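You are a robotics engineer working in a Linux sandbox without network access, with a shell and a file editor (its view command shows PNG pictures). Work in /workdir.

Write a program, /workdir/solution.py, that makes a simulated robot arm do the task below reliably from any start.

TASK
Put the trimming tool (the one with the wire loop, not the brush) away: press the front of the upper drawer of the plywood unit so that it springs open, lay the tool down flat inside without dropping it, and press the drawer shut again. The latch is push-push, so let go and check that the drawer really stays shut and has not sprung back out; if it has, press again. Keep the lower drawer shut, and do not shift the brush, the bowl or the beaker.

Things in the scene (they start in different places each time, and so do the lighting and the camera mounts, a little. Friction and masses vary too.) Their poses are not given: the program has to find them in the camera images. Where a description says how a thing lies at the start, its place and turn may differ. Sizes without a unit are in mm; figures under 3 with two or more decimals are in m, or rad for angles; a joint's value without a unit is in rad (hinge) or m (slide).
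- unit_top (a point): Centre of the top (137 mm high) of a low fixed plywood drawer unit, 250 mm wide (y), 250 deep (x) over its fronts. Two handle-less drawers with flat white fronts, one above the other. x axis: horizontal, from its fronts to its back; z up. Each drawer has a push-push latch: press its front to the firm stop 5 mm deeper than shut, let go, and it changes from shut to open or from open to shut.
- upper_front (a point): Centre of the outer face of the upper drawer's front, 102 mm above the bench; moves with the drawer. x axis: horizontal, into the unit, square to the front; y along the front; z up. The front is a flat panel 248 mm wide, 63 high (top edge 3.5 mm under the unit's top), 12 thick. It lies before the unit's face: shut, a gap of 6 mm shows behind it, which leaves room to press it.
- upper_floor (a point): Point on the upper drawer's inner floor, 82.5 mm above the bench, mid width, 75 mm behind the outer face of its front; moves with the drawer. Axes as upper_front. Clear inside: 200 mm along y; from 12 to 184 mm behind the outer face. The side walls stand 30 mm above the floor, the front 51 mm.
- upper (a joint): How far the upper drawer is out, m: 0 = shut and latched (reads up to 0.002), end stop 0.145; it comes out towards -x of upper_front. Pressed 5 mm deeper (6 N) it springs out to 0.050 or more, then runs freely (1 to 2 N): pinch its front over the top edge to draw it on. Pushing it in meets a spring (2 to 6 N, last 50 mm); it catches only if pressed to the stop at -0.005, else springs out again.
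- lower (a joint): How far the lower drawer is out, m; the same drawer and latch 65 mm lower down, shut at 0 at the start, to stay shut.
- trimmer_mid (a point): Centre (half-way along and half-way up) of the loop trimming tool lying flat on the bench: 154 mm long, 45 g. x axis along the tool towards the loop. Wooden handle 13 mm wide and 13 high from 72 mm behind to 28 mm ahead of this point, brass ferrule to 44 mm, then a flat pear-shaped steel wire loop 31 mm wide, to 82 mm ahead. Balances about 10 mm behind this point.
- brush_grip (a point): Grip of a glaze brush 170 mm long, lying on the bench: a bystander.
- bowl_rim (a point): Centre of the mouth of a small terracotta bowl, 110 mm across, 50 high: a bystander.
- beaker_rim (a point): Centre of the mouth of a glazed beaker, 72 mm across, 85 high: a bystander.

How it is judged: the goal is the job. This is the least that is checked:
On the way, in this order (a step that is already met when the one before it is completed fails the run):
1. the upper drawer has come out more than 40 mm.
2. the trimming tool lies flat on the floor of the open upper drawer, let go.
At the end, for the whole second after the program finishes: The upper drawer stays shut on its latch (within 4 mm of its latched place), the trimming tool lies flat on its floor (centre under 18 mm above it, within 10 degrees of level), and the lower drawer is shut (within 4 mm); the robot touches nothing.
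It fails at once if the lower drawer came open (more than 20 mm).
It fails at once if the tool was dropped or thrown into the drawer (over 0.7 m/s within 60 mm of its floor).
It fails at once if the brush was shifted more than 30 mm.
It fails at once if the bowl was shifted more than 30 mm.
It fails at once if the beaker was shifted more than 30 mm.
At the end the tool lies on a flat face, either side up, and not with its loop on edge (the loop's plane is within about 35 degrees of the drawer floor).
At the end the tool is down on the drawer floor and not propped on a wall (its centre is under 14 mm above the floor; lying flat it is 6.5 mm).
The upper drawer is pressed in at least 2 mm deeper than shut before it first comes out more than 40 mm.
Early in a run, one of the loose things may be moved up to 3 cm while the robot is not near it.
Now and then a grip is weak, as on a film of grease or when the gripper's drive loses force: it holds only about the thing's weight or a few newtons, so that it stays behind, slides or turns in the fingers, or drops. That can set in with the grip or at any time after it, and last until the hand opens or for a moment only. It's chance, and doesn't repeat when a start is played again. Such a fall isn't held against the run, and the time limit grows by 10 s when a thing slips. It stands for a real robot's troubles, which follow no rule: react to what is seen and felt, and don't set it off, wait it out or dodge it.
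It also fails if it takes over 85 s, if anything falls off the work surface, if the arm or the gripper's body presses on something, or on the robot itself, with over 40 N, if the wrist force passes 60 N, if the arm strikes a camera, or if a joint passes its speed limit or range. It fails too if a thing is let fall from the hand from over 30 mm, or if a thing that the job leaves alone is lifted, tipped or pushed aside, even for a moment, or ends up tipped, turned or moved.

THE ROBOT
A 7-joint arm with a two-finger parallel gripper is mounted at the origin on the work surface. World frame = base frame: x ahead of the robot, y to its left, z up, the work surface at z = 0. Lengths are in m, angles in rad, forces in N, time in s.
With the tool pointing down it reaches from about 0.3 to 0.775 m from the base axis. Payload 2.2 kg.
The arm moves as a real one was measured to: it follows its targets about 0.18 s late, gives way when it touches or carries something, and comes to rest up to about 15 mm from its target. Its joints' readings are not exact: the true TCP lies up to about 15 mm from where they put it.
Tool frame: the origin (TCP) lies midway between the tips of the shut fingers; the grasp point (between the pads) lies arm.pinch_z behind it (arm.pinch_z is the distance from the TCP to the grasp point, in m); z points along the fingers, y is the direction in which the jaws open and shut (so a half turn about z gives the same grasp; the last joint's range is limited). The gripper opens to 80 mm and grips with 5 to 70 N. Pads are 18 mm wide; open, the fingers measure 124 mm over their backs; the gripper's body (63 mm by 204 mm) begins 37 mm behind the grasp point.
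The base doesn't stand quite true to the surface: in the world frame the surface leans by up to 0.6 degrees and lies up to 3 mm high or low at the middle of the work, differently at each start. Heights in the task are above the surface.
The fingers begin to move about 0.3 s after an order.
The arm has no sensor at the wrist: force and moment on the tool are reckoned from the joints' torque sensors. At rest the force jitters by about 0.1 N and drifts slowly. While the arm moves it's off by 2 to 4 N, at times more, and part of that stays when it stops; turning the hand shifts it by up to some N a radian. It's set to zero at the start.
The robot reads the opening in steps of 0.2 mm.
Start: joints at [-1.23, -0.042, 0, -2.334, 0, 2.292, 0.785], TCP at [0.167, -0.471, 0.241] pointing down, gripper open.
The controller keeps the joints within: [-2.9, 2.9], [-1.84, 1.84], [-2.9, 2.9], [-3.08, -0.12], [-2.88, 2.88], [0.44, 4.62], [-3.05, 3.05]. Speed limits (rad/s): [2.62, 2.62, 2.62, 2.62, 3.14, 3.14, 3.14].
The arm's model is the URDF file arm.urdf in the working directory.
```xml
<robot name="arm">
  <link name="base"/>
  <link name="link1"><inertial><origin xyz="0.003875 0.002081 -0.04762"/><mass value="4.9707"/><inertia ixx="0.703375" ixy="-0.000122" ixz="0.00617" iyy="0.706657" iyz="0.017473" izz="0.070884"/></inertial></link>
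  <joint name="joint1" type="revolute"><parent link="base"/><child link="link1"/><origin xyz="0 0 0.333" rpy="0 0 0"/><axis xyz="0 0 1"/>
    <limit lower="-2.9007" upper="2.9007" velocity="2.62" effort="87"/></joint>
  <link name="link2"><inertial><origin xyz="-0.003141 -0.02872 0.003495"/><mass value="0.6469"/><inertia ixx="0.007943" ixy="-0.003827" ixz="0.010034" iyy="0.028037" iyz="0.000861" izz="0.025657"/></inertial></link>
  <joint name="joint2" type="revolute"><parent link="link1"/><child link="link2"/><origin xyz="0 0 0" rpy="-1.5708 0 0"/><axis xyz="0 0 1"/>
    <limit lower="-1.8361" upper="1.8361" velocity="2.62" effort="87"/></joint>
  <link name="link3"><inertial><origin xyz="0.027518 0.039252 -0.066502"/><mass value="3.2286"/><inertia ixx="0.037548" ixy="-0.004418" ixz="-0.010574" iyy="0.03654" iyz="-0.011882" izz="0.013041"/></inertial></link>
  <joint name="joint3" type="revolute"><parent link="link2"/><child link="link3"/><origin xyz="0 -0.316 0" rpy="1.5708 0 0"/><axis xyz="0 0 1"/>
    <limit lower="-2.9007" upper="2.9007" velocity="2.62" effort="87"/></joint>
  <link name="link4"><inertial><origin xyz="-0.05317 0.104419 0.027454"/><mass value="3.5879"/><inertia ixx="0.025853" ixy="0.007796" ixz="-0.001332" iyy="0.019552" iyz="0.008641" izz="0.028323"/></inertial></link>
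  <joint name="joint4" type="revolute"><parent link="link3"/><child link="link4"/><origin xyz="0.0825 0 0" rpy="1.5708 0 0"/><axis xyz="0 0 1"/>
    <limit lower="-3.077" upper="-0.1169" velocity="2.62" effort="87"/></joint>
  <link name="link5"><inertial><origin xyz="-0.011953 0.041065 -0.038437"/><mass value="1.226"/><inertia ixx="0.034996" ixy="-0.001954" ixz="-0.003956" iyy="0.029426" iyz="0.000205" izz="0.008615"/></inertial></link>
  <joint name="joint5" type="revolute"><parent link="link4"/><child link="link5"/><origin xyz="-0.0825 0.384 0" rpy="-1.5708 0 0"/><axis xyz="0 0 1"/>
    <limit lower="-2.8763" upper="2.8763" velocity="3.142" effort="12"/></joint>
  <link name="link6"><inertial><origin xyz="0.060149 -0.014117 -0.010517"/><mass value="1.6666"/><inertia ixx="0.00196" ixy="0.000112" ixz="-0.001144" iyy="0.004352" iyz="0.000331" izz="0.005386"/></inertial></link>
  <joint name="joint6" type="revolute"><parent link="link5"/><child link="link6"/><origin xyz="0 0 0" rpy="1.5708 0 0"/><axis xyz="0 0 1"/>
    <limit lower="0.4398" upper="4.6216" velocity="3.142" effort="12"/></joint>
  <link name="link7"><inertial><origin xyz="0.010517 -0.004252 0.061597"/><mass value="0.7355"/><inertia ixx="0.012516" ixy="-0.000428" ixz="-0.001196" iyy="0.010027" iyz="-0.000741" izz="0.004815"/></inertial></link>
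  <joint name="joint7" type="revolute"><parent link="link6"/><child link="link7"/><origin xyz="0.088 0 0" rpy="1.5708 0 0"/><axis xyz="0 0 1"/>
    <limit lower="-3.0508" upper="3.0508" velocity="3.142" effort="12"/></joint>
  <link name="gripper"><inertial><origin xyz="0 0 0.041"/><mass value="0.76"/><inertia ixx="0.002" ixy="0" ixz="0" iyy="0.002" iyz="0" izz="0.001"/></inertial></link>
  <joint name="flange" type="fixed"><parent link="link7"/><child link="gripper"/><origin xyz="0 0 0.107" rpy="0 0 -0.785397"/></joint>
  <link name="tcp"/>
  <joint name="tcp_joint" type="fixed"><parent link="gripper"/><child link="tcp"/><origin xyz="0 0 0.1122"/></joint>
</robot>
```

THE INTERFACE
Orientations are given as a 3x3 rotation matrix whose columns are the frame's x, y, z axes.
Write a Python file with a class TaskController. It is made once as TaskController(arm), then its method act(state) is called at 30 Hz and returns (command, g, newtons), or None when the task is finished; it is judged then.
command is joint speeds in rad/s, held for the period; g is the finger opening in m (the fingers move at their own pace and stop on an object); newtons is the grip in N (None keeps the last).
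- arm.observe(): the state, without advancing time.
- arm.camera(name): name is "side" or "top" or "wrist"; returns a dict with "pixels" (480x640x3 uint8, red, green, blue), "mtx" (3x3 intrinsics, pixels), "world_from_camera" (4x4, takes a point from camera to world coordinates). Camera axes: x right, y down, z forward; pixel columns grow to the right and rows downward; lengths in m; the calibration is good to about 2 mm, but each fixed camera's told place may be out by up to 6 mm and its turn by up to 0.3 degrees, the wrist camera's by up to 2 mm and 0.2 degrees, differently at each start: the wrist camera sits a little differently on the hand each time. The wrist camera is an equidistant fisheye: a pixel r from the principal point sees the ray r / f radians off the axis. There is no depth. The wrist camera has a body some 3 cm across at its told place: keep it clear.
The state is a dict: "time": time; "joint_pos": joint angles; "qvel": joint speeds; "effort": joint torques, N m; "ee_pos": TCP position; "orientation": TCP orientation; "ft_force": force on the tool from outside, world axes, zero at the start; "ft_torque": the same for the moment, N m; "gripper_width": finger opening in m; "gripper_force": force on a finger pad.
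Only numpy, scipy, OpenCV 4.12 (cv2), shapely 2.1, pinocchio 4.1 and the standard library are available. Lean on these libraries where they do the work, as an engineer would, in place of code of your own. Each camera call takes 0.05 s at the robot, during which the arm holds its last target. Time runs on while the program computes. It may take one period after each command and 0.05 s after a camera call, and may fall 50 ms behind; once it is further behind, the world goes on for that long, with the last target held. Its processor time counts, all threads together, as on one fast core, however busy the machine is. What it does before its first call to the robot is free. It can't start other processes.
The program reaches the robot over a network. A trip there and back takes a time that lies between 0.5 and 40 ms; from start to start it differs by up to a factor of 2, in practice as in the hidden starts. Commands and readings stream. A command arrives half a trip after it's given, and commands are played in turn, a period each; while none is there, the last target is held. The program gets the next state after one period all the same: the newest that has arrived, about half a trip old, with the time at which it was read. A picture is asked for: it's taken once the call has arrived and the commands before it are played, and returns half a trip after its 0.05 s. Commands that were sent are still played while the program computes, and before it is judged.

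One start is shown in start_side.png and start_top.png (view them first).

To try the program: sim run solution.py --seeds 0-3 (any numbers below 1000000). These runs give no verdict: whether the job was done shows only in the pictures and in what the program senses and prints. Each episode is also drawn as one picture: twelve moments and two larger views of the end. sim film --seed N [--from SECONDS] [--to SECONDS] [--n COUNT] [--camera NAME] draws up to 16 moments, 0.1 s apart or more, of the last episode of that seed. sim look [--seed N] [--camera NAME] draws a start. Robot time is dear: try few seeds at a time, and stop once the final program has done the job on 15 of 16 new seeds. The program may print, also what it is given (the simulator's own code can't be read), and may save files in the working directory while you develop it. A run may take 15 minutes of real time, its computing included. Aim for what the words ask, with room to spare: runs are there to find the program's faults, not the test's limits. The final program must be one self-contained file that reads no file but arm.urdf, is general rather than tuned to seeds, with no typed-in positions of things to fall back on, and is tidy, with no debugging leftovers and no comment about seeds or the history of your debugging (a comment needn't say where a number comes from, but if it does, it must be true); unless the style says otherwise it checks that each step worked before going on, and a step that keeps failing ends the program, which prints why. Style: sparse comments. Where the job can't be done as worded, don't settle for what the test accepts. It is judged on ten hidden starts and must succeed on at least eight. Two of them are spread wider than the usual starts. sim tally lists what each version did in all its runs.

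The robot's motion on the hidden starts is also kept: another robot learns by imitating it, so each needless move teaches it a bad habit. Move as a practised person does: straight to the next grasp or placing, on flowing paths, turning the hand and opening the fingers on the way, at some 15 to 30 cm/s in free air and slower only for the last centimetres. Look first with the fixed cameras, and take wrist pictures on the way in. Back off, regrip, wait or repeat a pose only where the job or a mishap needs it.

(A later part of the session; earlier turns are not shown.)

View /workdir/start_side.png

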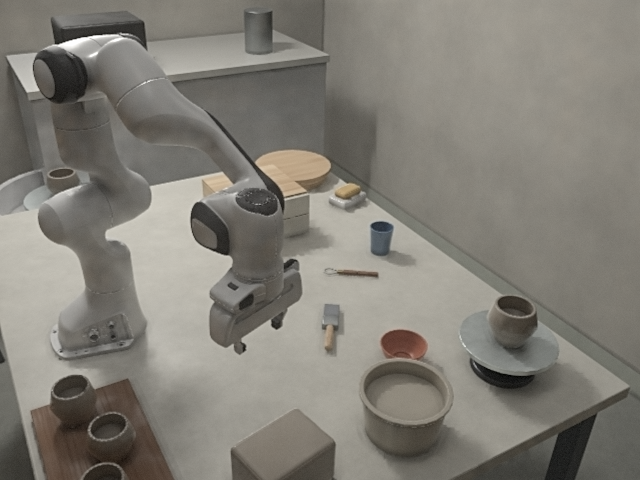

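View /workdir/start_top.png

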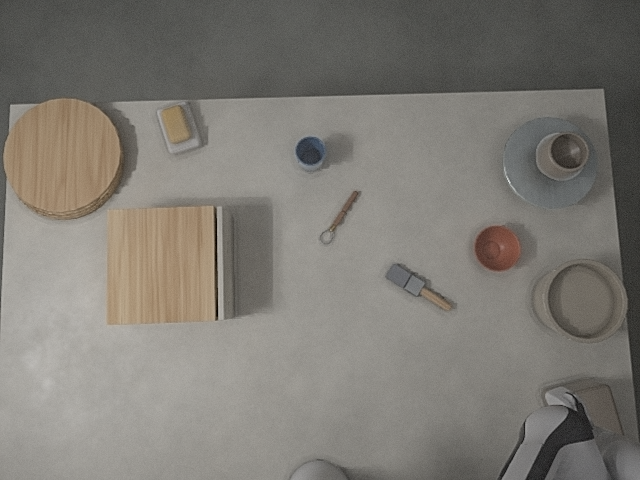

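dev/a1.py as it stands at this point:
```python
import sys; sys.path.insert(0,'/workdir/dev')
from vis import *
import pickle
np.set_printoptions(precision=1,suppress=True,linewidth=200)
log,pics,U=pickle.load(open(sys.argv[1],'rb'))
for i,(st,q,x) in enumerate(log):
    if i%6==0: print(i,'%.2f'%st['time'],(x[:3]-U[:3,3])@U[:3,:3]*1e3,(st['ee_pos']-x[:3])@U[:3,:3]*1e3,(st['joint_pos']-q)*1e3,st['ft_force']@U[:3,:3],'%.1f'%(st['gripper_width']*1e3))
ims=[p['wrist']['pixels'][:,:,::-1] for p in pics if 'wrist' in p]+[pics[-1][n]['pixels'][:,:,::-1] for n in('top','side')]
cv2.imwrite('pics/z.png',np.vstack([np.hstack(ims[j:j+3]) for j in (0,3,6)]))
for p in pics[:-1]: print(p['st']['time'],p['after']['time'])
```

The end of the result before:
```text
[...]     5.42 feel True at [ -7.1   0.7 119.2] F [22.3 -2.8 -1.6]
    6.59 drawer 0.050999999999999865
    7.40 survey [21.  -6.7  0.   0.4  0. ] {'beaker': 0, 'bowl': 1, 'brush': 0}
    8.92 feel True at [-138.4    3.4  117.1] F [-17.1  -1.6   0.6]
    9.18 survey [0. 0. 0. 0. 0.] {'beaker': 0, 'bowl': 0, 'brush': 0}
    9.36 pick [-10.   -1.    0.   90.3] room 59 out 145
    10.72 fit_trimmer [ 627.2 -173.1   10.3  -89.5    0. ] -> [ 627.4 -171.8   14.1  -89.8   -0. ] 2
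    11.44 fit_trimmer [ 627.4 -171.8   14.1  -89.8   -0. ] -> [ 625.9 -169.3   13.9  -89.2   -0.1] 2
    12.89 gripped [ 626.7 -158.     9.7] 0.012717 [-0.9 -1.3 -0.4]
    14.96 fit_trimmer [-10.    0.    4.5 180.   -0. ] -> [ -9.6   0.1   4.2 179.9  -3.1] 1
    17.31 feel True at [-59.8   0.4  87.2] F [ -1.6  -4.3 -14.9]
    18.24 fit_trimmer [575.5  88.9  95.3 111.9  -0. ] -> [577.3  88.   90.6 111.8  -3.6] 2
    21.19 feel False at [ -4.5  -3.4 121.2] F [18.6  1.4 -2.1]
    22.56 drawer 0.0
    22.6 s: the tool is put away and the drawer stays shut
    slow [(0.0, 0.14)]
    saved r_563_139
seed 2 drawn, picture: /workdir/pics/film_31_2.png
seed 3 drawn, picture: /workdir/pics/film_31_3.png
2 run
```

View /workdir/pics/film_31_2.png

```bash
cd /workdir; cat > dev/a3.py <<'E'
exec(open('/workdir/solution.py').read())
import pickle,sys
np.set_printoptions(precision=1,suppress=True,linewidth=200)
d=pickle.load(open('data/%s.pkl'%sys.argv[1],'rb'));U=d['unit']
for a in sys.argv[2:]:
  t0,t1,k=map(float,a.split(','))
  for i,(st,x,e,v,g) in enumerate(d['log']):
    if t0<=st['time']<=t1 and i%k==0: print('%.2f'%st['time'],within(U,x[:3])*1e3,within(U,st['ee_pos'])*1e3,'e',e[:3]@U[:3,:3]*1e3,(e[3:]*1e3).round(),'F',st['ft_force']@U[:3,:3],'yaw %.0f w %.1f %.1f g %.0f'%(np.degrees(x[3]),st['gripper_width']*1e3,st['gripper_force'],g*1e3))
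  print()
ims=[]
for k,(t,rgb,K,pose,op,unit,out) in enumerate(d['pics']):
    if k==0: continue
    im=rgb[:,:,::-1].copy()
    for j,P,prior,sp,r,T in d['fits']:
        if j==k:
            p=Picture(dict(pixels=rgb,mtx=K,world_from_camera=P),True)
            for q in ([BUTT,-.0065,.005],[BUTT,.0065,.005],[NECK,.0065,.005],[NECK,-.0065,.005],[FERRULE,0,.003],[.082,0,0]): cv2.circle(im,tuple(p.project(apply(T,q)).round().astype(int)),2,(0,255,0),-1)
    cv2.putText(im,'%.1f'%t,(5,470),0,.8,(0,255,255),2);ims.append(im)
n=3 if len(ims)<=9 else 4
while len(ims)%n: ims.append(im*0)
M=np.vstack([np.hstack(ims[j:j+n]) for j in range(0,len(ims),n)])
cv2.imwrite('pics/z.png',cv2.resize(M,None,fx=1800/M.shape[1],fy=1800/M.shape[1],interpolation=cv2.INTER_AREA))
E
python3 dev/a3.py r_482_186 3.6,9.6,2 10.9,13,2 14.4,17.8,2
```

View /workdir/pics/z.png

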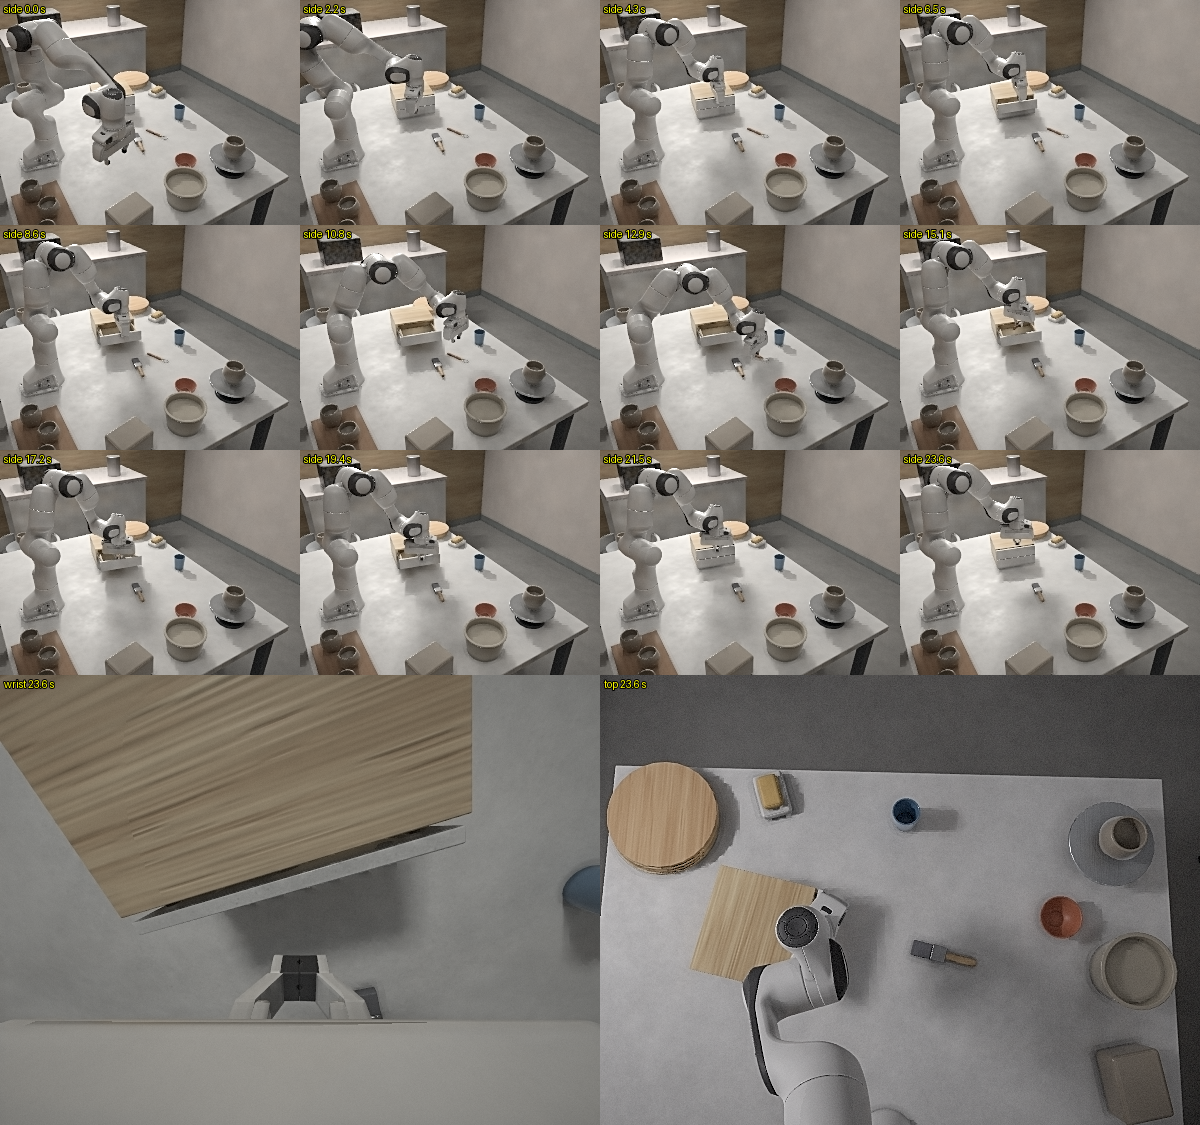

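```text
3.64 [-34.1   2.8 163.2] [-51.8   9.1 208.5] e [ 1.5 -0.9  1.9] [ 0. -0.  4.] F [0.5 0.4 1.8] yaw -12 w 0.5 0.0 g 0
3.71 [-32.1   1.9 149.8] [-44.8   7.1 196. ] e [ 0.7 -1.   1.6] [-1.  3.  4.] F [0.4 0.3 0.8] yaw -12 w 0.5 0.0 g 0
3.77 [-31.3   1.3 139.6] [-38.9   5.3 181.6] e [-0.1 -1.   1. ] [-1.  3.  2.] F [ 0.9 -0.1  1.1] yaw -12 w 0.5 0.0 g 0
3.84 [-30.5   0.8 130.9] [-34.7   3.9 167.1] e [-0.6 -0.9  0.3] [-1.  2.  0.] F [1.6 0.3 0.2] yaw -11 w 0.5 0.0 g 0
3.91 [-30.    0.4 124.1] [-32.3   2.9 154.2] e [-0.7 -0.9 -0.1] [-0.  1. -1.] F [1.3 0.2 0.2] yaw -11 w 0.5 0.0 g 0
3.98 [-28.6   0.1 119.6] [-31.2   2.1 143.2] e [-0.5 -0.7 -0.2] [-0. -0. -2.] F [ 1.  -0.1 -0.7] yaw -11 w 0.5 0.0 g 0
4.04 [-26.5  -0.  118. ] [-30.7   1.4 133.8] e [-0.1 -0.6 -0. ] [ 0. -1. -1.] F [-0.1 -1.4 -0.3] yaw -11 w 0.5 0.0 g 0
4.11 [-24.  -0. 118.] [-30.2   1.  126.5] e [ 0.2 -0.5  0.1] [ 0. -1. -0.] F [ 0.1 -0.7  0.3] yaw -11 w 0.5 0.0 g 0
4.17 [-21.2  -0.  118. ] [-29.2   0.7 121.6] e [ 0.5 -0.6  0. ] [-0. -1. -0.] F [-0.5  0.4 -0.1] yaw -11 w 0.5 0.0 g 0
4.24 [-18.2  -0.  118. ] [-27.5   0.7 119.3] e [ 0.7 -0.7  0. ] [-0. -0. -2.] F [0.3 0.5 0.6] yaw -11 w 0.5 0.0 g 0
4.31 [-15.1  -0.  118. ] [-25.2   0.8 118.5] e [ 0.7 -0.8 -0. ] [-0.  0. -3.] F [ 0.1 -0.4  0.3] yaw -11 w 0.5 0.0 g 0
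4.38 [-11.9  -0.  118. ] [-22.2   0.7 118.4] e [ 0.3 -0.7 -0.3] [-1.  2. -2.] F [ 0.3 -1.3  0.7] yaw -11 w 0.5 0.0 g 0
4.44 [ -8.6  -0.  118. ] [-18.7   0.3 118.7] e [-0.2 -0.3 -0.6] [-1.  3. -1.] F [ 1.2 -0.9  1.1] yaw -11 w 0.5 0.0 g 0
4.51 [ -5.3  -0.  118. ] [-15.2   0.1 118.9] e [-0.6 -0.1 -0.9] [-2.  3. -0.] F [1.1 0.2 0.5] yaw -11 w 0.5 0.0 g 0
4.58 [ -2.  -0. 118.] [-13.5   0.1 118.9] e [ 0.9 -0.1 -0.9] [-0. -0.  2.] F [-3.6  1.2  4.3] yaw -11 w 0.5 2.9 g 0
4.64 [  1.3  -0.  118. ] [-13.4   0.2 119. ] e [ 4.1 -0.2 -1. ] [ 1. -5.  4.] F [-4.6  0.2  2.1] yaw -11 w 0.5 2.7 g 0
4.71 [  4.6  -0.  118. ] [-13.1   0.3 119. ] e [ 7.  -0.3 -1. ] [ 3. -8.  5.] F [-5.6  0.5  2.9] yaw -11 w 0.5 3.0 g 0
4.78 [  8.  -0. 118.] [-11.8   0.3 119. ] e [ 9.  -0.3 -1. ] [ 3. -9.  5.] F [-5.9 -0.3  1.8] yaw -11 w 0.5 3.2 g 0
4.84 [ 11.3  -0.  118. ] [ -9.6   0.2 119.1] e [10.1 -0.2 -1.1] [ 3. -8.  6.] F [-7.   0.   2.3] yaw -11 w 0.5 3.8 g 0
4.91 [ 14.6  -0.  118. ] [ -9.2   0.2 119.1] e [13.  -0.2 -1.1] [  5. -10.   7.] F [-10.9   1.5   2.8] yaw -11 w 0.5 5.7 g 0
4.97 [ 18.  -0. 118.] [ -9.1   0.3 119.1] e [16.3 -0.3 -1.1] [  7. -13.   9.] F [-14.4   1.8   5.6] yaw -11 w 0.5 7.9 g 0
5.04 [ 21.3  -0.  118. ] [ -9.1   0.3 119.2] e [19.6 -0.3 -1.2] [  8. -15.  10.] F [-15.5   1.6   4.4] yaw -11 w 0.5 8.4 g 0
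5.11 [ 24.6  -0.  118. ] [ -9.1   0.3 119.2] e [22.9 -0.4 -1.2] [ 10. -18.  11.] F [-17.2   1.9   4.6] yaw -11 w 0.5 9.1 g 0
5.17 [ 28.  -0. 118.] [ -9.    0.3 119.3] e [26.2 -0.4 -1.2] [ 11. -20.  11.] F [-18.9   2.8   5.7] yaw -11 w 0.5 10.1 g 0
5.24 [ 31.3  -0.  118. ] [ -9.    0.4 119.3] e [29.4 -0.4 -1.3] [ 13. -22.  12.] F [-20.8   3.7   6.3] yaw -11 w 0.5 11.0 g 0
5.31 [ 29.8   0.  118. ] [ -8.9   0.4 119.3] e [32.7 -0.4 -1.3] [ 14. -24.  12.] F [-22.2   4.2   6.8] yaw -11 w 0.5 11.9 g 0
5.38 [ 25.7   0.  118. ] [ -8.9   0.4 119.4] e [36.1 -0.4 -1.4] [ 16. -26.  13.] F [-23.8   5.1   7.4] yaw -11 w 0.5 12.7 g 0
5.44 [ 19.3   0.  117.9] [ -9.1   0.3 119.4] e [38.7 -0.3 -1.4] [ 16. -26.  13.] F [-20.7   5.8   6.8] yaw -11 w 0.5 11.1 g 0
5.51 [ 11.2   0.  117.9] [ -9.2   0.3 119.3] e [38.2 -0.3 -1.3] [ 17. -26.  13.] F [-19.3   5.6   7.2] yaw -11 w 0.5 10.4 g 0
5.58 [  1.8   0.1 117.8] [ -9.3   0.3 119.3] e [35.  -0.3 -1.3] [ 15. -23.  13.] F [-15.4   5.4   6.5] yaw -11 w 0.5 8.6 g 0
5.64 [ -8.5   0.1 117.8] [ -9.4   0.1 119.2] e [29.5 -0.1 -1.2] [ 11. -13.   8.] F [-10.1   4.4   5.4] yaw -11 w 0.5 5.9 g 0
5.71 [-19.1   0.1 117.7] [ -9.5  -0.1 119.1] e [22.   0.  -1.2] [ 7. -0.  3.] F [-5.9  2.5  3.7] yaw -11 w 0.5 3.2 g 0
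5.78 [-29.8   0.1 117.7] [ -9.9  -0.2 118.9] e [13.6  0.2 -1.1] [ 2. 10. -3.] F [-3.2  1.6  3.8] yaw -11 w 0.5 2.2 g 0
5.84 [-39.9   0.1 118.7] [-12.7  -0.3 118.8] e [ 6.4  0.2 -0.9] [ 0. 14. -5.] F [-1.9  1.9  3.7] yaw -11 w 0.5 1.8 g 0
5.91 [-49.1   0.1 123.1] [-18.5  -0.1 118.7] e [ 1.8  0.1 -0.9] [ 0. 12. -5.] F [-0.   2.8  2.7] yaw -11 w 0.5 1.4 g 0
5.97 [-56.9   0.1 129.8] [-26.3   0.  118.6] e [-0.8  0.  -0.9] [ 1.  9. -4.] F [0.6 1.3 0.1] yaw -11 w 0.5 0.4 g 0
6.04 [-62.8   0.1 137.6] [-35.4  -0.3 119.6] e [-1.8  0.4 -0.5] [ 1.  8. -2.] F [ 0.7  0.8 -2. ] yaw -11 w 0.5 0.4 g 40
6.11 [-66.5   0.1 145.2] [-45.2  -1.1 122.6] e [-1.3  1.2  0.3] [2. 6. 0.] F [ 0.7  0.  -1.4] yaw -11 w 0.5 0.2 g 40
6.17 [-67.4   0.  151.3] [-54.2  -2.  128. ] e [-0.2  2.   0.9] [2. 3. 2.] F [-1.2 -0.  -2.2] yaw -11 w 0.5 0.8 g 40
6.24 [-67.5   0.  154.7] [-61.5  -2.5 134.6] e [0.8 2.5 1.5] [ 3. -0.  3.] F [-1.2 -1.2 -1.6] yaw -11 w 0.5 0.4 g 40
6.31 [-67.5   0.  155. ] [-65.8  -2.8 141.6] e [1.1 2.8 1.6] [ 3. -2.  3.] F [-1.7 -1.4 -0.7] yaw -11 w 0.5 0.0 g 40
6.38 [-67.5   0.  155. ] [-67.1  -2.8 147.9] e [0.6 2.8 1.4] [ 3. -1.  2.] F [-0.2  0.1 -0.2] yaw -11 w 2.0 0.0 g 40
6.53 [-65.5  -0.  155. ] [-65.8  -2.  154.2] e [-1.3  2.  -1.4] [ 2.  1. -2.] F [-0.3  1.2 -0.7] yaw -11 w 15.4 0.0 g 40
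6.59 [-60.7  -0.1 154.3] [-65.4  -1.7 154.8] e [-2.   1.7 -0.6] [ 1.  2. -3.] F [ 0.1  0.9 -0.5] yaw -11 w 22.0 0.0 g 40
6.66 [-54.8  -0.1 150.4] [-64.9  -1.3 154.8] e [-2.3  1.3 -0.1] [ 2.  1. -4.] F [-0.3  0.7 -0.6] yaw -11 w 28.6 0.0 g 40
6.72 [-49.3  -0.1 143.9] [-64.   -0.2 154.5] e [-1.3  0.1  0.4] [ 2. -2. -6.] F [ 0.1 -0.1 -0.7] yaw -11 w 35.3 0.0 g 40
6.79 [-45.9  -0.1 136.3] [-61.7   1.2 153.3] e [ 0.5 -1.2  0.6] [ 3. -4. -5.] F [-0.4 -0.7  0.1] yaw -11 w 38.8 0.0 g 40
6.86 [-45.5  -0.1 128.6] [-58.1   2.4 150. ] e [ 2.1 -2.5  0.5] [ 4. -7. -2.] F [0.4 0.3 1.1] yaw -11 w 39.7 0.0 g 40
6.92 [-45.5  -0.  122.3] [-53.6   2.5 144.8] e [ 2.7 -2.6 -0.1] [ 3. -6. -0.] F [0.7 0.3 0.3] yaw -11 w 39.9 0.0 g 0
6.99 [-45.5  -0.  118.5] [-50.2   2.  138.4] e [ 2.6 -2.1 -0.7] [ 2. -2.  0.] F [0.8 0.2 1. ] yaw -11 w 40.0 0.0 g 0
7.06 [-45.5   0.  118. ] [-48.2   1.3 131.8] e [ 2.  -1.4 -1.2] [1. 1. 0.] F [ 0.2  0.1 -0.1] yaw -11 w 40.0 0.0 g 0
7.12 [-45.5   0.  118. ] [-47.   1. 126.] e [ 1.3 -1.  -1.6] [ 1.  3. -0.] F [ 0.7  0.4 -0.1] yaw -11 w 40.0 0.0 g 0
7.19 [-45.5   0.  118. ] [-46.4   1.1 122.1] e [ 0.8 -1.1 -1.7] [ 1.  3. -1.] F [0.8 1.  0.3] yaw -11 w 40.0 0.0 g 0
7.34 [-45.5   0.  118. ] [-45.8   1.7 119.3] e [ 0.3 -1.7 -0.4] [ 1.  1. -1.] F [0.7 1.5 0.3] yaw -11 w 31.6 0.0 g 0
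7.41 [-45.5   0.  118. ] [-45.8   1.8 119. ] e [ 0.4 -1.8 -0.6] [ 1.  0. -1.] F [1.  1.1 0.6] yaw -11 w 25.1 0.0 g 0
7.47 [-45.5   0.  118. ] [-45.8   1.8 118.8] e [ 0.4 -1.8 -0.7] [ 1.  0. -1.] F [0.9 1.2 0.4] yaw -11 w 18.5 0.0 g 0
7.54 [-45.5   0.  118. ] [-45.7   1.7 118.8] e [ 0.2 -1.7 -0.8] [ 1.  1. -1.] F [-8.9 -0.4  1.9] yaw -11 w 11.9 16.4 g 0
7.61 [-46.1   0.  118. ] [-45.6   1.7 118.8] e [ 0.1 -1.7 -0.8] [0. 1. 2.] F [0.3 2.2 1.4] yaw -11 w 11.9 24.9 g 0
7.67 [-50.1  -0.  118. ] [-45.6   1.7 118.8] e [ 0.1 -1.7 -0.8] [-0.  1.  3.] F [0.  2.1 1. ] yaw -11 w 11.9 24.9 g 0
7.74 [-56.8   0.  118. ] [-45.6   1.7 118.8] e [ 0.1 -1.7 -0.8] [-0.  1.  3.] F [0.  2.1 1. ] yaw -11 w 11.9 24.9 g 0
7.81 [-65.5   0.  118. ] [-45.8   1.7 118.8] e [-0.7 -1.7 -0.8] [-1.  1.  4.] F [2.1 4.8 3. ] yaw -11 w 11.9 24.9 g 0
7.88 [-75.6  -0.  118. ] [-47.3   1.7 118.8] e [-2.7 -1.7 -0.8] [-2.  1.  4.] F [3.  3.8 1.6] yaw -11 w 11.9 24.9 g 0
7.94 [-86.3  -0.  118. ] [-51.6   1.8 118.7] e [-4.4 -1.8 -0.7] [-3.  1.  2.] F [3.2 3.4 2.2] yaw -11 w 11.9 24.9 g 0
8.01 [-97.3  -0.  118. ] [-58.6   2.  118.6] e [-5.5 -2.  -0.6] [-4.  1.  1.] F [3.6 2.3 1.8] yaw -11 w 11.9 24.9 g 0
8.07 [-107.7   -0.   118. ] [-67.9   2.2 118.4] e [-5.7 -2.3 -0.4] [-3.  1.  1.] F [4.4 4.2 2.6] yaw -11 w 11.9 24.9 g 0
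8.14 [-117.2   -0.   118. ] [-78.5   2.5 118.2] e [-5.4 -2.6 -0.2] [-3. -0.  2.] F [3.4 4.3 1. ] yaw -11 w 11.9 24.9 g 0
8.21 [-125.2   -0.   118. ] [-89.7   2.7 118.1] e [-4.9 -2.9 -0.1] [-3. -2.  2.] F [3.6 3.9 0.6] yaw -11 w 11.9 24.9 g 0
8.28 [-131.   -0.  118.] [-100.6    3.   117.9] e [-4.4 -3.1  0.1] [-3. -3.  3.] F [2.4 4.3 1.2] yaw -11 w 11.9 24.9 g 0
8.34 [-134.4   -0.   118. ] [-110.3    3.3  117.7] e [-4.2 -3.4  0.3] [-3. -4.  3.] F [1.9 4.1 0.7] yaw -11 w 11.9 24.9 g 0
8.41 [-137.1   -0.   118. ] [-118.5    3.5  117.6] e [-4.2 -3.5  0.4] [-3. -4.  3.] F [1.8 3.2 1. ] yaw -11 w 11.9 24.9 g 0
8.47 [-139.7    0.   118. ] [-124.6    3.6  117.5] e [-4.2 -3.7  0.5] [-3. -4.  3.] F [1.2 3.  1.3] yaw -11 w 11.9 24.9 g 0
8.54 [-142.4    0.   118. ] [-129.     3.7  117.4] e [-4.  -3.7  0.6] [-3. -4.  3.] F [1.2 4.1 0.3] yaw -11 w 11.9 24.9 g 0
8.61 [-145.1    0.   118. ] [-132.6    3.8  117.4] e [-3.6 -3.8  0.6] [-3. -4.  3.] F [1.4 4.  0.6] yaw -11 w 11.9 24.9 g 0
8.68 [-147.7    0.   118. ] [-135.9    3.9  117.3] e [-3.1 -3.9  0.7] [-3. -4.  2.] F [2.  4.3 0.8] yaw -11 w 11.9 24.9 g 0
8.74 [-148.4    0.   118. ] [-139.     4.   117.3] e [-2.7 -4.   0.7] [-3. -5.  2.] F [22.8  5.2 -5.3] yaw -11 w 11.9 25.0 g 40
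8.81 [-144.3    0.   118. ] [-138.8    4.   117.3] e [-5.6 -4.   0.7] [-4. -3.  1.] F [ 3.4  2.  -1.2] yaw -11 w 11.9 25.0 g 40
8.88 [-140.2    0.   118. ] [-138.7    4.   117.3] e [-8.4 -4.   0.7] [-5. -2.  1.] F [ 2.3  2.4 -0.3] yaw -11 w 11.9 25.0 g 40
8.94 [-139.5    0.   118. ] [-138.7    4.   117.3] e [-8.5 -4.   0.7] [-5. -2.  1.] F [ 1.4  2.2 -0.3] yaw -11 w 11.9 25.0 g 40
9.01 [-139.5    0.   118. ] [-138.7    4.   117.3] e [-5.7 -4.   0.7] [-5. -2.  1.] F [ 1.3  2.5 -0.3] yaw -11 w 11.9 25.0 g 40
9.15 [-139.5    0.   118. ] [-138.6    2.8  118.1] e [-2.8 -2.8 -0.1] [-5. -0.  1.] F [-0.6 -0.4 -0.9] yaw -11 w 16.6 0.0 g 40
9.22 [-139.5   -0.   120. ] [-138.6    1.2  119.2] e [-1.6 -1.2 -1.2] [-5.  2.  2.] F [-0.8 -0.1 -0.7] yaw -11 w 22.8 0.0 g 40
9.28 [-139.5   -0.   125.3] [-138.3    0.1  120.1] e [-1.5 -0.1 -2.1] [-5.  3.  2.] F [-0.3 -0.4 -0.9] yaw -11 w 29.2 0.0 g 40
9.35 [-139.6   -0.1  132.6] [-138.1   -0.6  120.7] e [-1.5  0.6 -2.5] [-5.  2.  2.] F [ 0.1  0.  -0.6] yaw -11 w 35.8 0.0 g 40
9.42 [-139.7   -0.3  140.8] [-138.    -0.9  122.1] e [-1.6  0.9 -1.8] [-5. -0.  2.] F [-0.2  0.3 -1.3] yaw -11 w 38.9 0.0 g 40
9.48 [-141.6   -3.   148.7] [-138.    -0.9  125.4] e [-1.6  0.8 -0.5] [-5. -2.  2.] F [-0.   0.6 -0.9] yaw -12 w 39.7 0.0 g 40
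9.55 [-145.6   -8.8  155. ] [-138.    -0.7  130.6] e [-1.6  0.6  0.9] [-5. -4.  2.] F [-0.1  0.8 -0.6] yaw -14 w 39.9 0.0 g 40

10.96 [-261.  -168.8   61.9] [-259.  -167.9   98.6] e [-0.6 -1.4 -4.1] [-2.  6.  1.] F [-1.1 -1.2  0.9] yaw -68 w 40.0 0.0 g 40
11.03 [-261.  -168.8   51.6] [-260.3 -167.4   88.2] e [-0.  -1.7 -3.3] [-2.  4.  2.] F [-1.7  0.   0.9] yaw -68 w 40.0 0.0 g 40
11.09 [-260.9 -168.7   42. ] [-261.  -167.    76.8] e [ 0.2 -2.  -1.9] [-2.  1.  1.] F [-0.4 -0.6  0.8] yaw -68 w 40.0 0.0 g 40
11.23 [-260.3 -168.2   33.2] [-261.1 -167.1   53. ] e [ 0.1 -1.9 11.5] [-2. -3. -2.] F [-0.8  0.4 -0.2] yaw -68 w 40.0 0.0 g 40
11.30 [-259.6 -167.4   25.1] [-261.  -167.3   44.4] e [ 0.1 -1.6  9.8] [-2. -4. -3.] F [-0.2 -0.6  0.1] yaw -68 w 40.0 0.0 g 40
11.37 [-258.7 -166.5   18.1] [-261.  -167.8   38.2] e [ 0.2 -1.   6.5] [-2. -3. -3.] F [-0.7  0.4 -0.1] yaw -68 w 40.0 0.0 g 40
11.43 [-257.9 -165.8   13.1] [-261.  -168.    32.7] e [ 0.7 -0.3  3. ] [-1. -0. -2.] F [-0.9  0.3  0.4] yaw -68 w 40.0 0.0 g 40
11.50 [-257.5 -165.3    9.8] [-260.9 -167.7   27.2] e [1.2 0.1 0.2] [-0.  2. -3.] F [-1.6 -0.7  0.1] yaw -68 w 40.0 0.0 g 40
11.57 [-257.4 -165.2    6.5] [-260.3 -167.1   21.9] e [ 1.4  0.3 -1.6] [ 1.  3. -3.] F [-0.5  0.4 -0.8] yaw -68 w 40.0 0.0 g 40
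11.63 [-257.4 -165.2    3.3] [-259.4 -166.2   17.3] e [ 1.2  0.1 -2.3] [ 1.  3. -4.] F [ 0.1 -0.2 -0.4] yaw -68 w 40.0 0.0 g 40
11.70 [-257.4 -165.2    0.5] [-258.4 -165.2   13.2] e [ 0.7 -0.4 -2.2] [ 0.  2. -5.] F [-1.5 -0.6  0.2] yaw -68 w 40.0 0.0 g 40
11.77 [-257.3 -165.2   -1.7] [-257.6 -164.3    9.2] e [ 0.1 -1.1 -1.7] [ 0.  0. -7.] F [-0.6 -1.1  0.8] yaw -68 w 40.0 0.0 g 40
11.83 [-257.3 -165.2   -3.1] [-257.1 -163.8    5.5] e [-0.4 -1.5 -1.3] [ 0. -1. -7.] F [-0.2 -0.9  0.7] yaw -68 w 40.0 0.0 g 0
11.90 [-257.3 -165.2   -3.4] [-256.8 -163.6    2.2] e [-0.5 -1.6 -0.9] [ 0. -1. -8.] F [-0.4 -0.6  0.6] yaw -68 w 40.0 0.0 g 0
11.97 [-257.3 -165.2   -3.4] [-256.8 -163.9   -0.1] e [-0.5 -1.4 -0.8] [ 0.  0. -8.] F [-1.2 13.8 30.5] yaw -68 w 40.0 17.2 g 0
12.03 [-257.3 -165.2   -3.4] [-256.8 -164.8    0.6] e [-0.5 -0.4 -3. ] [ 1.  2. -8.] F [-0.9 -1.5  0.6] yaw -68 w 40.0 0.0 g 0
12.10 [-257.3 -165.2   -3.4] [-256.8 -165.3    0.6] e [-0.6  0.2 -3.7] [ 1.  3. -7.] F [-0.7 -1.1  0.2] yaw -68 w 40.0 0.0 g 0
12.17 [-257.3 -165.2   -3.4] [-256.8 -165.4   -0.1] e [-0.6  0.2 -3.3] [ 1.  3. -6.] F [ 1.7 -2.   3.3] yaw -68 w 38.3 2.5 g 0
12.23 [-257.3 -165.2   -3.4] [-256.4 -166.6   -0.2] e [-1.   1.4 -3.2] [ 1.  6. -6.] F [ 1.  -2.3  2.4] yaw -68 w 33.1 1.2 g 0
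12.30 [-257.3 -165.2   -3.4] [-256.1 -167.6   -0.2] e [-1.2  2.4 -3.2] [ 2.  9. -6.] F [ 0.8 -2.3  2.3] yaw -68 w 26.7 1.1 g 0
12.37 [-257.3 -165.2   -3.4] [-256.  -168.4   -0.3] e [-1.4  3.2 -3.1] [ 2. 10. -5.] F [ 0.9 -2.7  2.7] yaw -68 w 20.3 1.2 g 0
12.43 [-257.3 -165.2   -3.4] [-256.  -168.7   -0.4] e [-1.4  3.5 -3.1] [ 2. 10. -5.] F [ 0.1 -2.4  2.6] yaw -68 w 13.5 1.2 g 0
12.50 [-257.3 -165.2   -3.4] [-256.  -168.7   -0.3] e [-1.4  3.5 -3.1] [ 2. 10. -5.] F [ 0.2 -1.8  3.6] yaw -68 w 12.9 25.1 g 0
12.57 [-257.3 -165.2   -1.3] [-256.  -168.7   -0.3] e [-1.4  3.5 -3.1] [ 2. 10. -5.] F [ 0.2 -1.9  3.2] yaw -68 w 12.9 25.1 g 0
12.63 [-257.4 -165.2    4.6] [-256.  -168.7   -0.3] e [-1.4  3.5 -3.1] [ 2. 10. -5.] F [ 0.1 -1.9  3.1] yaw -68 w 12.9 25.1 g 0
12.70 [-257.4 -165.3   13.8] [-256.  -168.8   -0.2] e [-1.4  3.6 -3. ] [ 2. 11. -5.] F [-0.5 -1.5  0.6] yaw -68 w 12.9 25.1 g 0
12.77 [-257.5 -165.3   25.7] [-256.  -168.4    0.3] e [-1.3  3.2 -1.3] [ 2.  9. -5.] F [-0.6 -0.8 -1.3] yaw -68 w 12.9 25.0 g 0
12.83 [-257.6 -165.4   39.6] [-256.1 -167.4    3. ] e [-1.3  2.2  1.3] [ 1.  4. -5.] F [-1.2  0.4 -1.2] yaw -68 w 12.9 25.0 g 0
12.90 [-257.7 -165.5   54.9] [-256.2 -166.5    9.3] e [-1.2  1.2  3.4] [ 0.  1. -5.] F [-0.7 -0.2 -2.6] yaw -68 w 12.9 25.0 g 0
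12.97 [-257.7 -165.6   71. ] [-256.4 -166.1   19.4] e [-1.1  0.7  4.3] [ 0. -1. -5.] F [-0.   0.  -2.1] yaw -68 w 12.9 25.0 g 0

14.43 [-90.  -19.  159.8] [-121.7  -45.4  158.7] e [ 0.6 -1.2  0.8] [-1. -2.  1.] F [ 0.4  1.2 -1.1] yaw 23 w 12.9 25.0 g 0
14.57 [-82.5 -12.6 159.8] [-100.5  -27.4  158.8] e [-10.2 -10.    0.8] [ -1.  -2. -92.] F [ 2.7  1.3 -0.2] yaw 27 w 12.9 25.0 g 0
14.64 [-76.3  -7.4 159.9] [-93.8 -21.5 159.1] e [-7.3 -7.5  0.6] [ -1.  -2. -54.] F [ 1.2 -0.1 -0.8] yaw 30 w 12.9 25.0 g 0
14.71 [-71.6  -3.6 160. ] [-89.1 -16.9 159.3] e [-3.3 -4.4  0.5] [ -1.  -2. -25.] F [ 0.4  0.3 -1.9] yaw 33 w 12.9 25.0 g 0
14.78 [-68.7  -1.1 159.3] [-84.9 -12.7 159.3] e [ 0.2 -2.   0.6] [ -1.  -2. -11.] F [ 1.4  1.3 -0.6] yaw 34 w 12.9 25.0 g 0
14.84 [-67.5  -0.3 156.5] [-80.6  -8.8 159.2] e [ 2.3 -0.4  0.7] [-1. -3. -5.] F [ 0.1  0.6 -0.8] yaw 35 w 12.9 25.0 g 0
14.91 [-67.5  -0.3 152. ] [-76.4  -5.4 158.9] e [3.  0.3 1. ] [-0. -3.  1.] F [ 1.   0.8 -0.7] yaw 35 w 12.9 25.0 g 0
14.97 [-67.5  -0.2 146.1] [-72.9  -2.9 158. ] e [2.9 0.6 1.1] [-0. -3. 10.] F [ 1.7  0.9 -0. ] yaw 35 w 12.9 25.0 g 0
15.04 [-67.4  -0.2 139.4] [-70.8  -1.  156.3] e [2.4 0.  0.3] [-0. -3. 17.] F [1.4 1.7 0.4] yaw 35 w 12.9 25.0 g 0
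15.11 [-67.4  -0.1 132.4] [-69.6  -0.  153.2] e [ 1.7 -0.5 -0.7] [-1. -2. 19.] F [1.  2.2 0.3] yaw 35 w 12.9 25.0 g 0
15.18 [-67.4  -0.1 125.3] [-68.6   0.6 148.7] e [ 1.1 -0.9 -1.6] [-1. -1. 16.] F [0.3 1.9 0.6] yaw 35 w 12.9 25.0 g 0
15.24 [-67.3  -0.1 118.8] [-68.    0.9 142.8] e [ 0.5 -1.2 -2. ] [-1. -1. 10.] F [1.1 0.2 0.2] yaw 35 w 12.9 25.0 g 0
15.31 [-67.2  -0.  113.2] [-67.6   1.  136. ] e [ 0.2 -1.2 -2. ] [-1. -1.  5.] F [ 1.9  0.6 -0.3] yaw 35 w 12.9 25.0 g 0
15.38 [-66.8  -0.  109.1] [-67.5   1.  128.9] e [ 0.1 -1.1 -1.8] [-1. -1.  1.] F [1.3 0.3 0.3] yaw 36 w 12.9 25.0 g 0
15.44 [-66.1  -0.  106.8] [-67.4   0.9 122.1] e [ 0.1 -1.  -1.5] [-0. -2. -1.] F [1.1 0.6 0.4] yaw 39 w 12.9 25.0 g 0
15.51 [-65.1  -0.  106.5] [-67.4   0.8 116.2] e [ 0.2 -0.9 -1.2] [-0. -2. -4.] F [1.8 1.5 0.2] yaw 42 w 12.9 25.0 g 0
15.57 [-64.   -0.  105.8] [-67.4   0.9 111.7] e [ 0.5 -0.9 -1. ] [-0. -2. -7.] F [ 1.   1.9 -0.5] yaw 46 w 12.9 25.0 g 0
15.64 [-62.8  -0.  104.2] [-67.4   1.1 108.9] e [ 1.2 -1.1 -0.9] [ 0. -3. -8.] F [ 0.8  1.1 -0.6] yaw 49 w 12.9 25.0 g 0
15.71 [-61.7  -0.  101.9] [-67.1   1.3 107.6] e [ 1.9 -1.3 -0.6] [ 0. -4. -5.] F [-0.2  1.  -0.1] yaw 53 w 12.9 25.0 g 0
15.78 [-60.7  -0.   99.4] [-66.4   1.3 106.5] e [ 2.1 -1.3 -0.5] [ 1. -4.  2.] F [ 0.6  1.2 -0.5] yaw 56 w 12.9 25.0 g 0
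15.84 [-59.9  -0.   97. ] [-65.   1. 105.] e [ 1.9 -1.  -0.6] [ 1. -3. 10.] F [1.3 1.9 0.2] yaw 59 w 12.9 25.0 g 0
15.91 [-59.5  -0.   94.8] [-63.3   0.7 103. ] e [ 1.3 -0.7 -0.7] [ 1. -2. 19.] F [1.4 1.6 0.3] yaw 60 w 12.9 25.0 g 0
15.97 [-59.4  -0.   92.7] [-61.6   0.5 100.8] e [ 0.6 -0.5 -0.8] [ 1. -2. 25.] F [0.6 1.  0.6] yaw 61 w 12.9 25.0 g 0
16.04 [-59.4   0.   91. ] [-60.1   0.4  98.4] e [-0.1 -0.5 -0.8] [ 1. -1. 30.] F [0.6 1.7 0.6] yaw 61 w 12.9 25.0 g 0
16.11 [-59.4   0.   89.8] [-59.3   0.5  96.1] e [-0.4 -0.5 -0.8] [ 2. -1. 32.] F [1.  2.  0.3] yaw 61 w 12.9 25.0 g 0
16.18 [-59.4   0.   88.4] [-59.1   0.5  94.1] e [-0.4 -0.5 -0.8] [ 2. -2. 27.] F [1.  0.6 0.1] yaw 61 w 12.9 25.0 g 0
16.24 [-59.4   0.   86.9] [-59.2   0.7  92.4] e [-0.2 -0.7 -0.8] [ 2. -2. 19.] F [ 0.3  0.2 -0.6] yaw 61 w 12.9 25.0 g 0
16.31 [-59.4   0.   85.3] [-59.2   0.7  90.9] e [-0.2 -0.7 -0.7] [ 2. -2. 12.] F [ 0.9  0.6 -0.3] yaw 61 w 12.9 25.0 g 0
16.38 [-59.3   0.1  83.7] [-59.2   0.8  89.5] e [-0.1 -0.8 -0.7] [ 2. -2.  8.] F [ 0.8  0.8 -0.7] yaw 61 w 12.9 25.0 g 0
16.44 [-59.3   0.1  82.1] [-59.2   0.8  88. ] e [-0.1 -0.8 -0.7] [ 2. -2.  8.] F [ 1.4  0.6 -0.8] yaw 61 w 12.9 25.0 g 0
16.51 [-59.3   0.1  80.4] [-59.2   0.9  86.4] e [-0.1 -0.8 -0.7] [ 2. -2.  8.] F [ 0.8  0.3 -0.6] yaw 61 w 12.9 25.0 g 0
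16.57 [-59.3   0.1  78.8] [-59.2   0.9  84.8] e [-0.1 -0.8 -0.7] [ 2. -2.  8.] F [1.  1.2 0.1] yaw 61 w 12.9 25.0 g 0
16.64 [-59.3   0.1  77.1] [-59.    0.8  84.5] e [-0.4 -0.7 -2.1] [ 1. -1.  7.] F [0.6 4.3 5.9] yaw 61 w 12.9 29.1 g 0
16.71 [-59.3   0.1  75.4] [-58.9   0.8  84.6] e [-0.5 -0.7 -3.7] [ 1. -1.  7.] F [0.7 4.1 4.6] yaw 61 w 12.9 28.4 g 0
16.77 [-59.3   0.1  73.8] [-58.9   0.8  84.5] e [-0.4 -0.7 -5.4] [ 1. -1.  7.] F [0.6 4.3 5.2] yaw 61 w 12.9 28.8 g 0
16.84 [-59.3   0.1  72.1] [-58.9   0.8  84.5] e [-0.4 -0.7 -7. ] [ 1. -1.  7.] F [0.2 5.6 7.5] yaw 61 w 12.9 30.1 g 0
16.91 [-59.3   0.1  70.4] [-58.8   0.8  84.4] e [-0.5 -0.7 -8.6] [ 1. -0.  7.] F [-0.   6.6  9.7] yaw 61 w 12.9 31.4 g 0
16.98 [-59.3   0.1  68.8] [-58.5   0.8  84.4] e [ -0.7  -0.7 -10.2] [1. 0. 7.] F [-0.1  7.4 11.3] yaw 61 w 12.9 32.6 g 0
17.04 [-59.3   0.1  67.1] [-58.1   0.8  84.4] e [ -1.2  -0.6 -11.8] [1. 1. 6.] F [-0.3  8.1 12.2] yaw 61 w 12.9 33.2 g 0
17.11 [-59.3   0.1  71.4] [-57.6   0.7  84.3] e [ -1.7  -0.6 -13.5] [1. 2. 5.] F [ 0.   8.5 13.7] yaw 61 w 12.7 33.3 g 40
17.18 [-59.3   0.1  79.5] [-57.1   0.7  84.3] e [ -2.2  -0.6 -15.1] [0. 3. 4.] F [-0.2  9.2 14.4] yaw 61 w 12.7 33.5 g 40
17.24 [-59.3   0.   83.8] [-56.9   0.7  84.6] e [ -2.4  -0.5 -16.2] [-0.  4.  4.] F [0.6 5.9 3.2] yaw 61 w 12.9 29.0 g 40
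17.31 [-59.3   0.   83.8] [-56.9   0.6  84.7] e [ -2.4  -0.5 -12.8] [-0.  4.  4.] F [ 0.7  1.4 -1.2] yaw 61 w 12.9 25.0 g 40
17.38 [-59.3   0.   83.8] [-57.1   0.6  84.7] e [-2.2 -0.5 -6.6] [0. 4. 4.] F [ 0.8  1.6 -0.6] yaw 61 w 12.9 25.2 g 40
17.44 [-59.3   0.   83.8] [-57.2   1.   84.4] e [-2.1 -1.  -2.7] [0. 2. 4.] F [ 0.7 11.  12.1] yaw 61 w 14.4 7.1 g 40
17.51 [-59.3   0.   84.4] [-57.1   2.7  84.8] e [-2.3 -2.7 -1.7] [ 1. -2.  2.] F [ 0.8  1.8 -0.8] yaw 61 w 19.8 0.1 g 40
17.57 [-59.4   0.   88.3] [-57.2   2.6  84.8] e [-2.1 -2.6 -1.3] [ 1. -2.  3.] F [0.9 2.6 1. ] yaw 61 w 26.1 1.0 g 40
17.64 [-59.4  -0.   95.4] [-57.2   2.5  85. ] e [-2.1 -2.5 -1.3] [ 1. -2.  3.] F [ 0.6  1.4 -1.1] yaw 61 w 32.7 0.2 g 40
17.71 [-59.5  -0.1 104.8] [-57.3   1.8  86.3] e [-2.  -1.8 -1.5] [1. 1. 4.] F [ 0.3  1.  -1.7] yaw 61 w 38.0 0.0 g 40
17.77 [-59.5  -0.1 115.5] [-57.6   0.6  89.8] e [-1.8 -0.6 -1.5] [0. 4. 5.] F [ 0.6  1.8 -1.1] yaw 61 w 39.6 0.0 g 40
```

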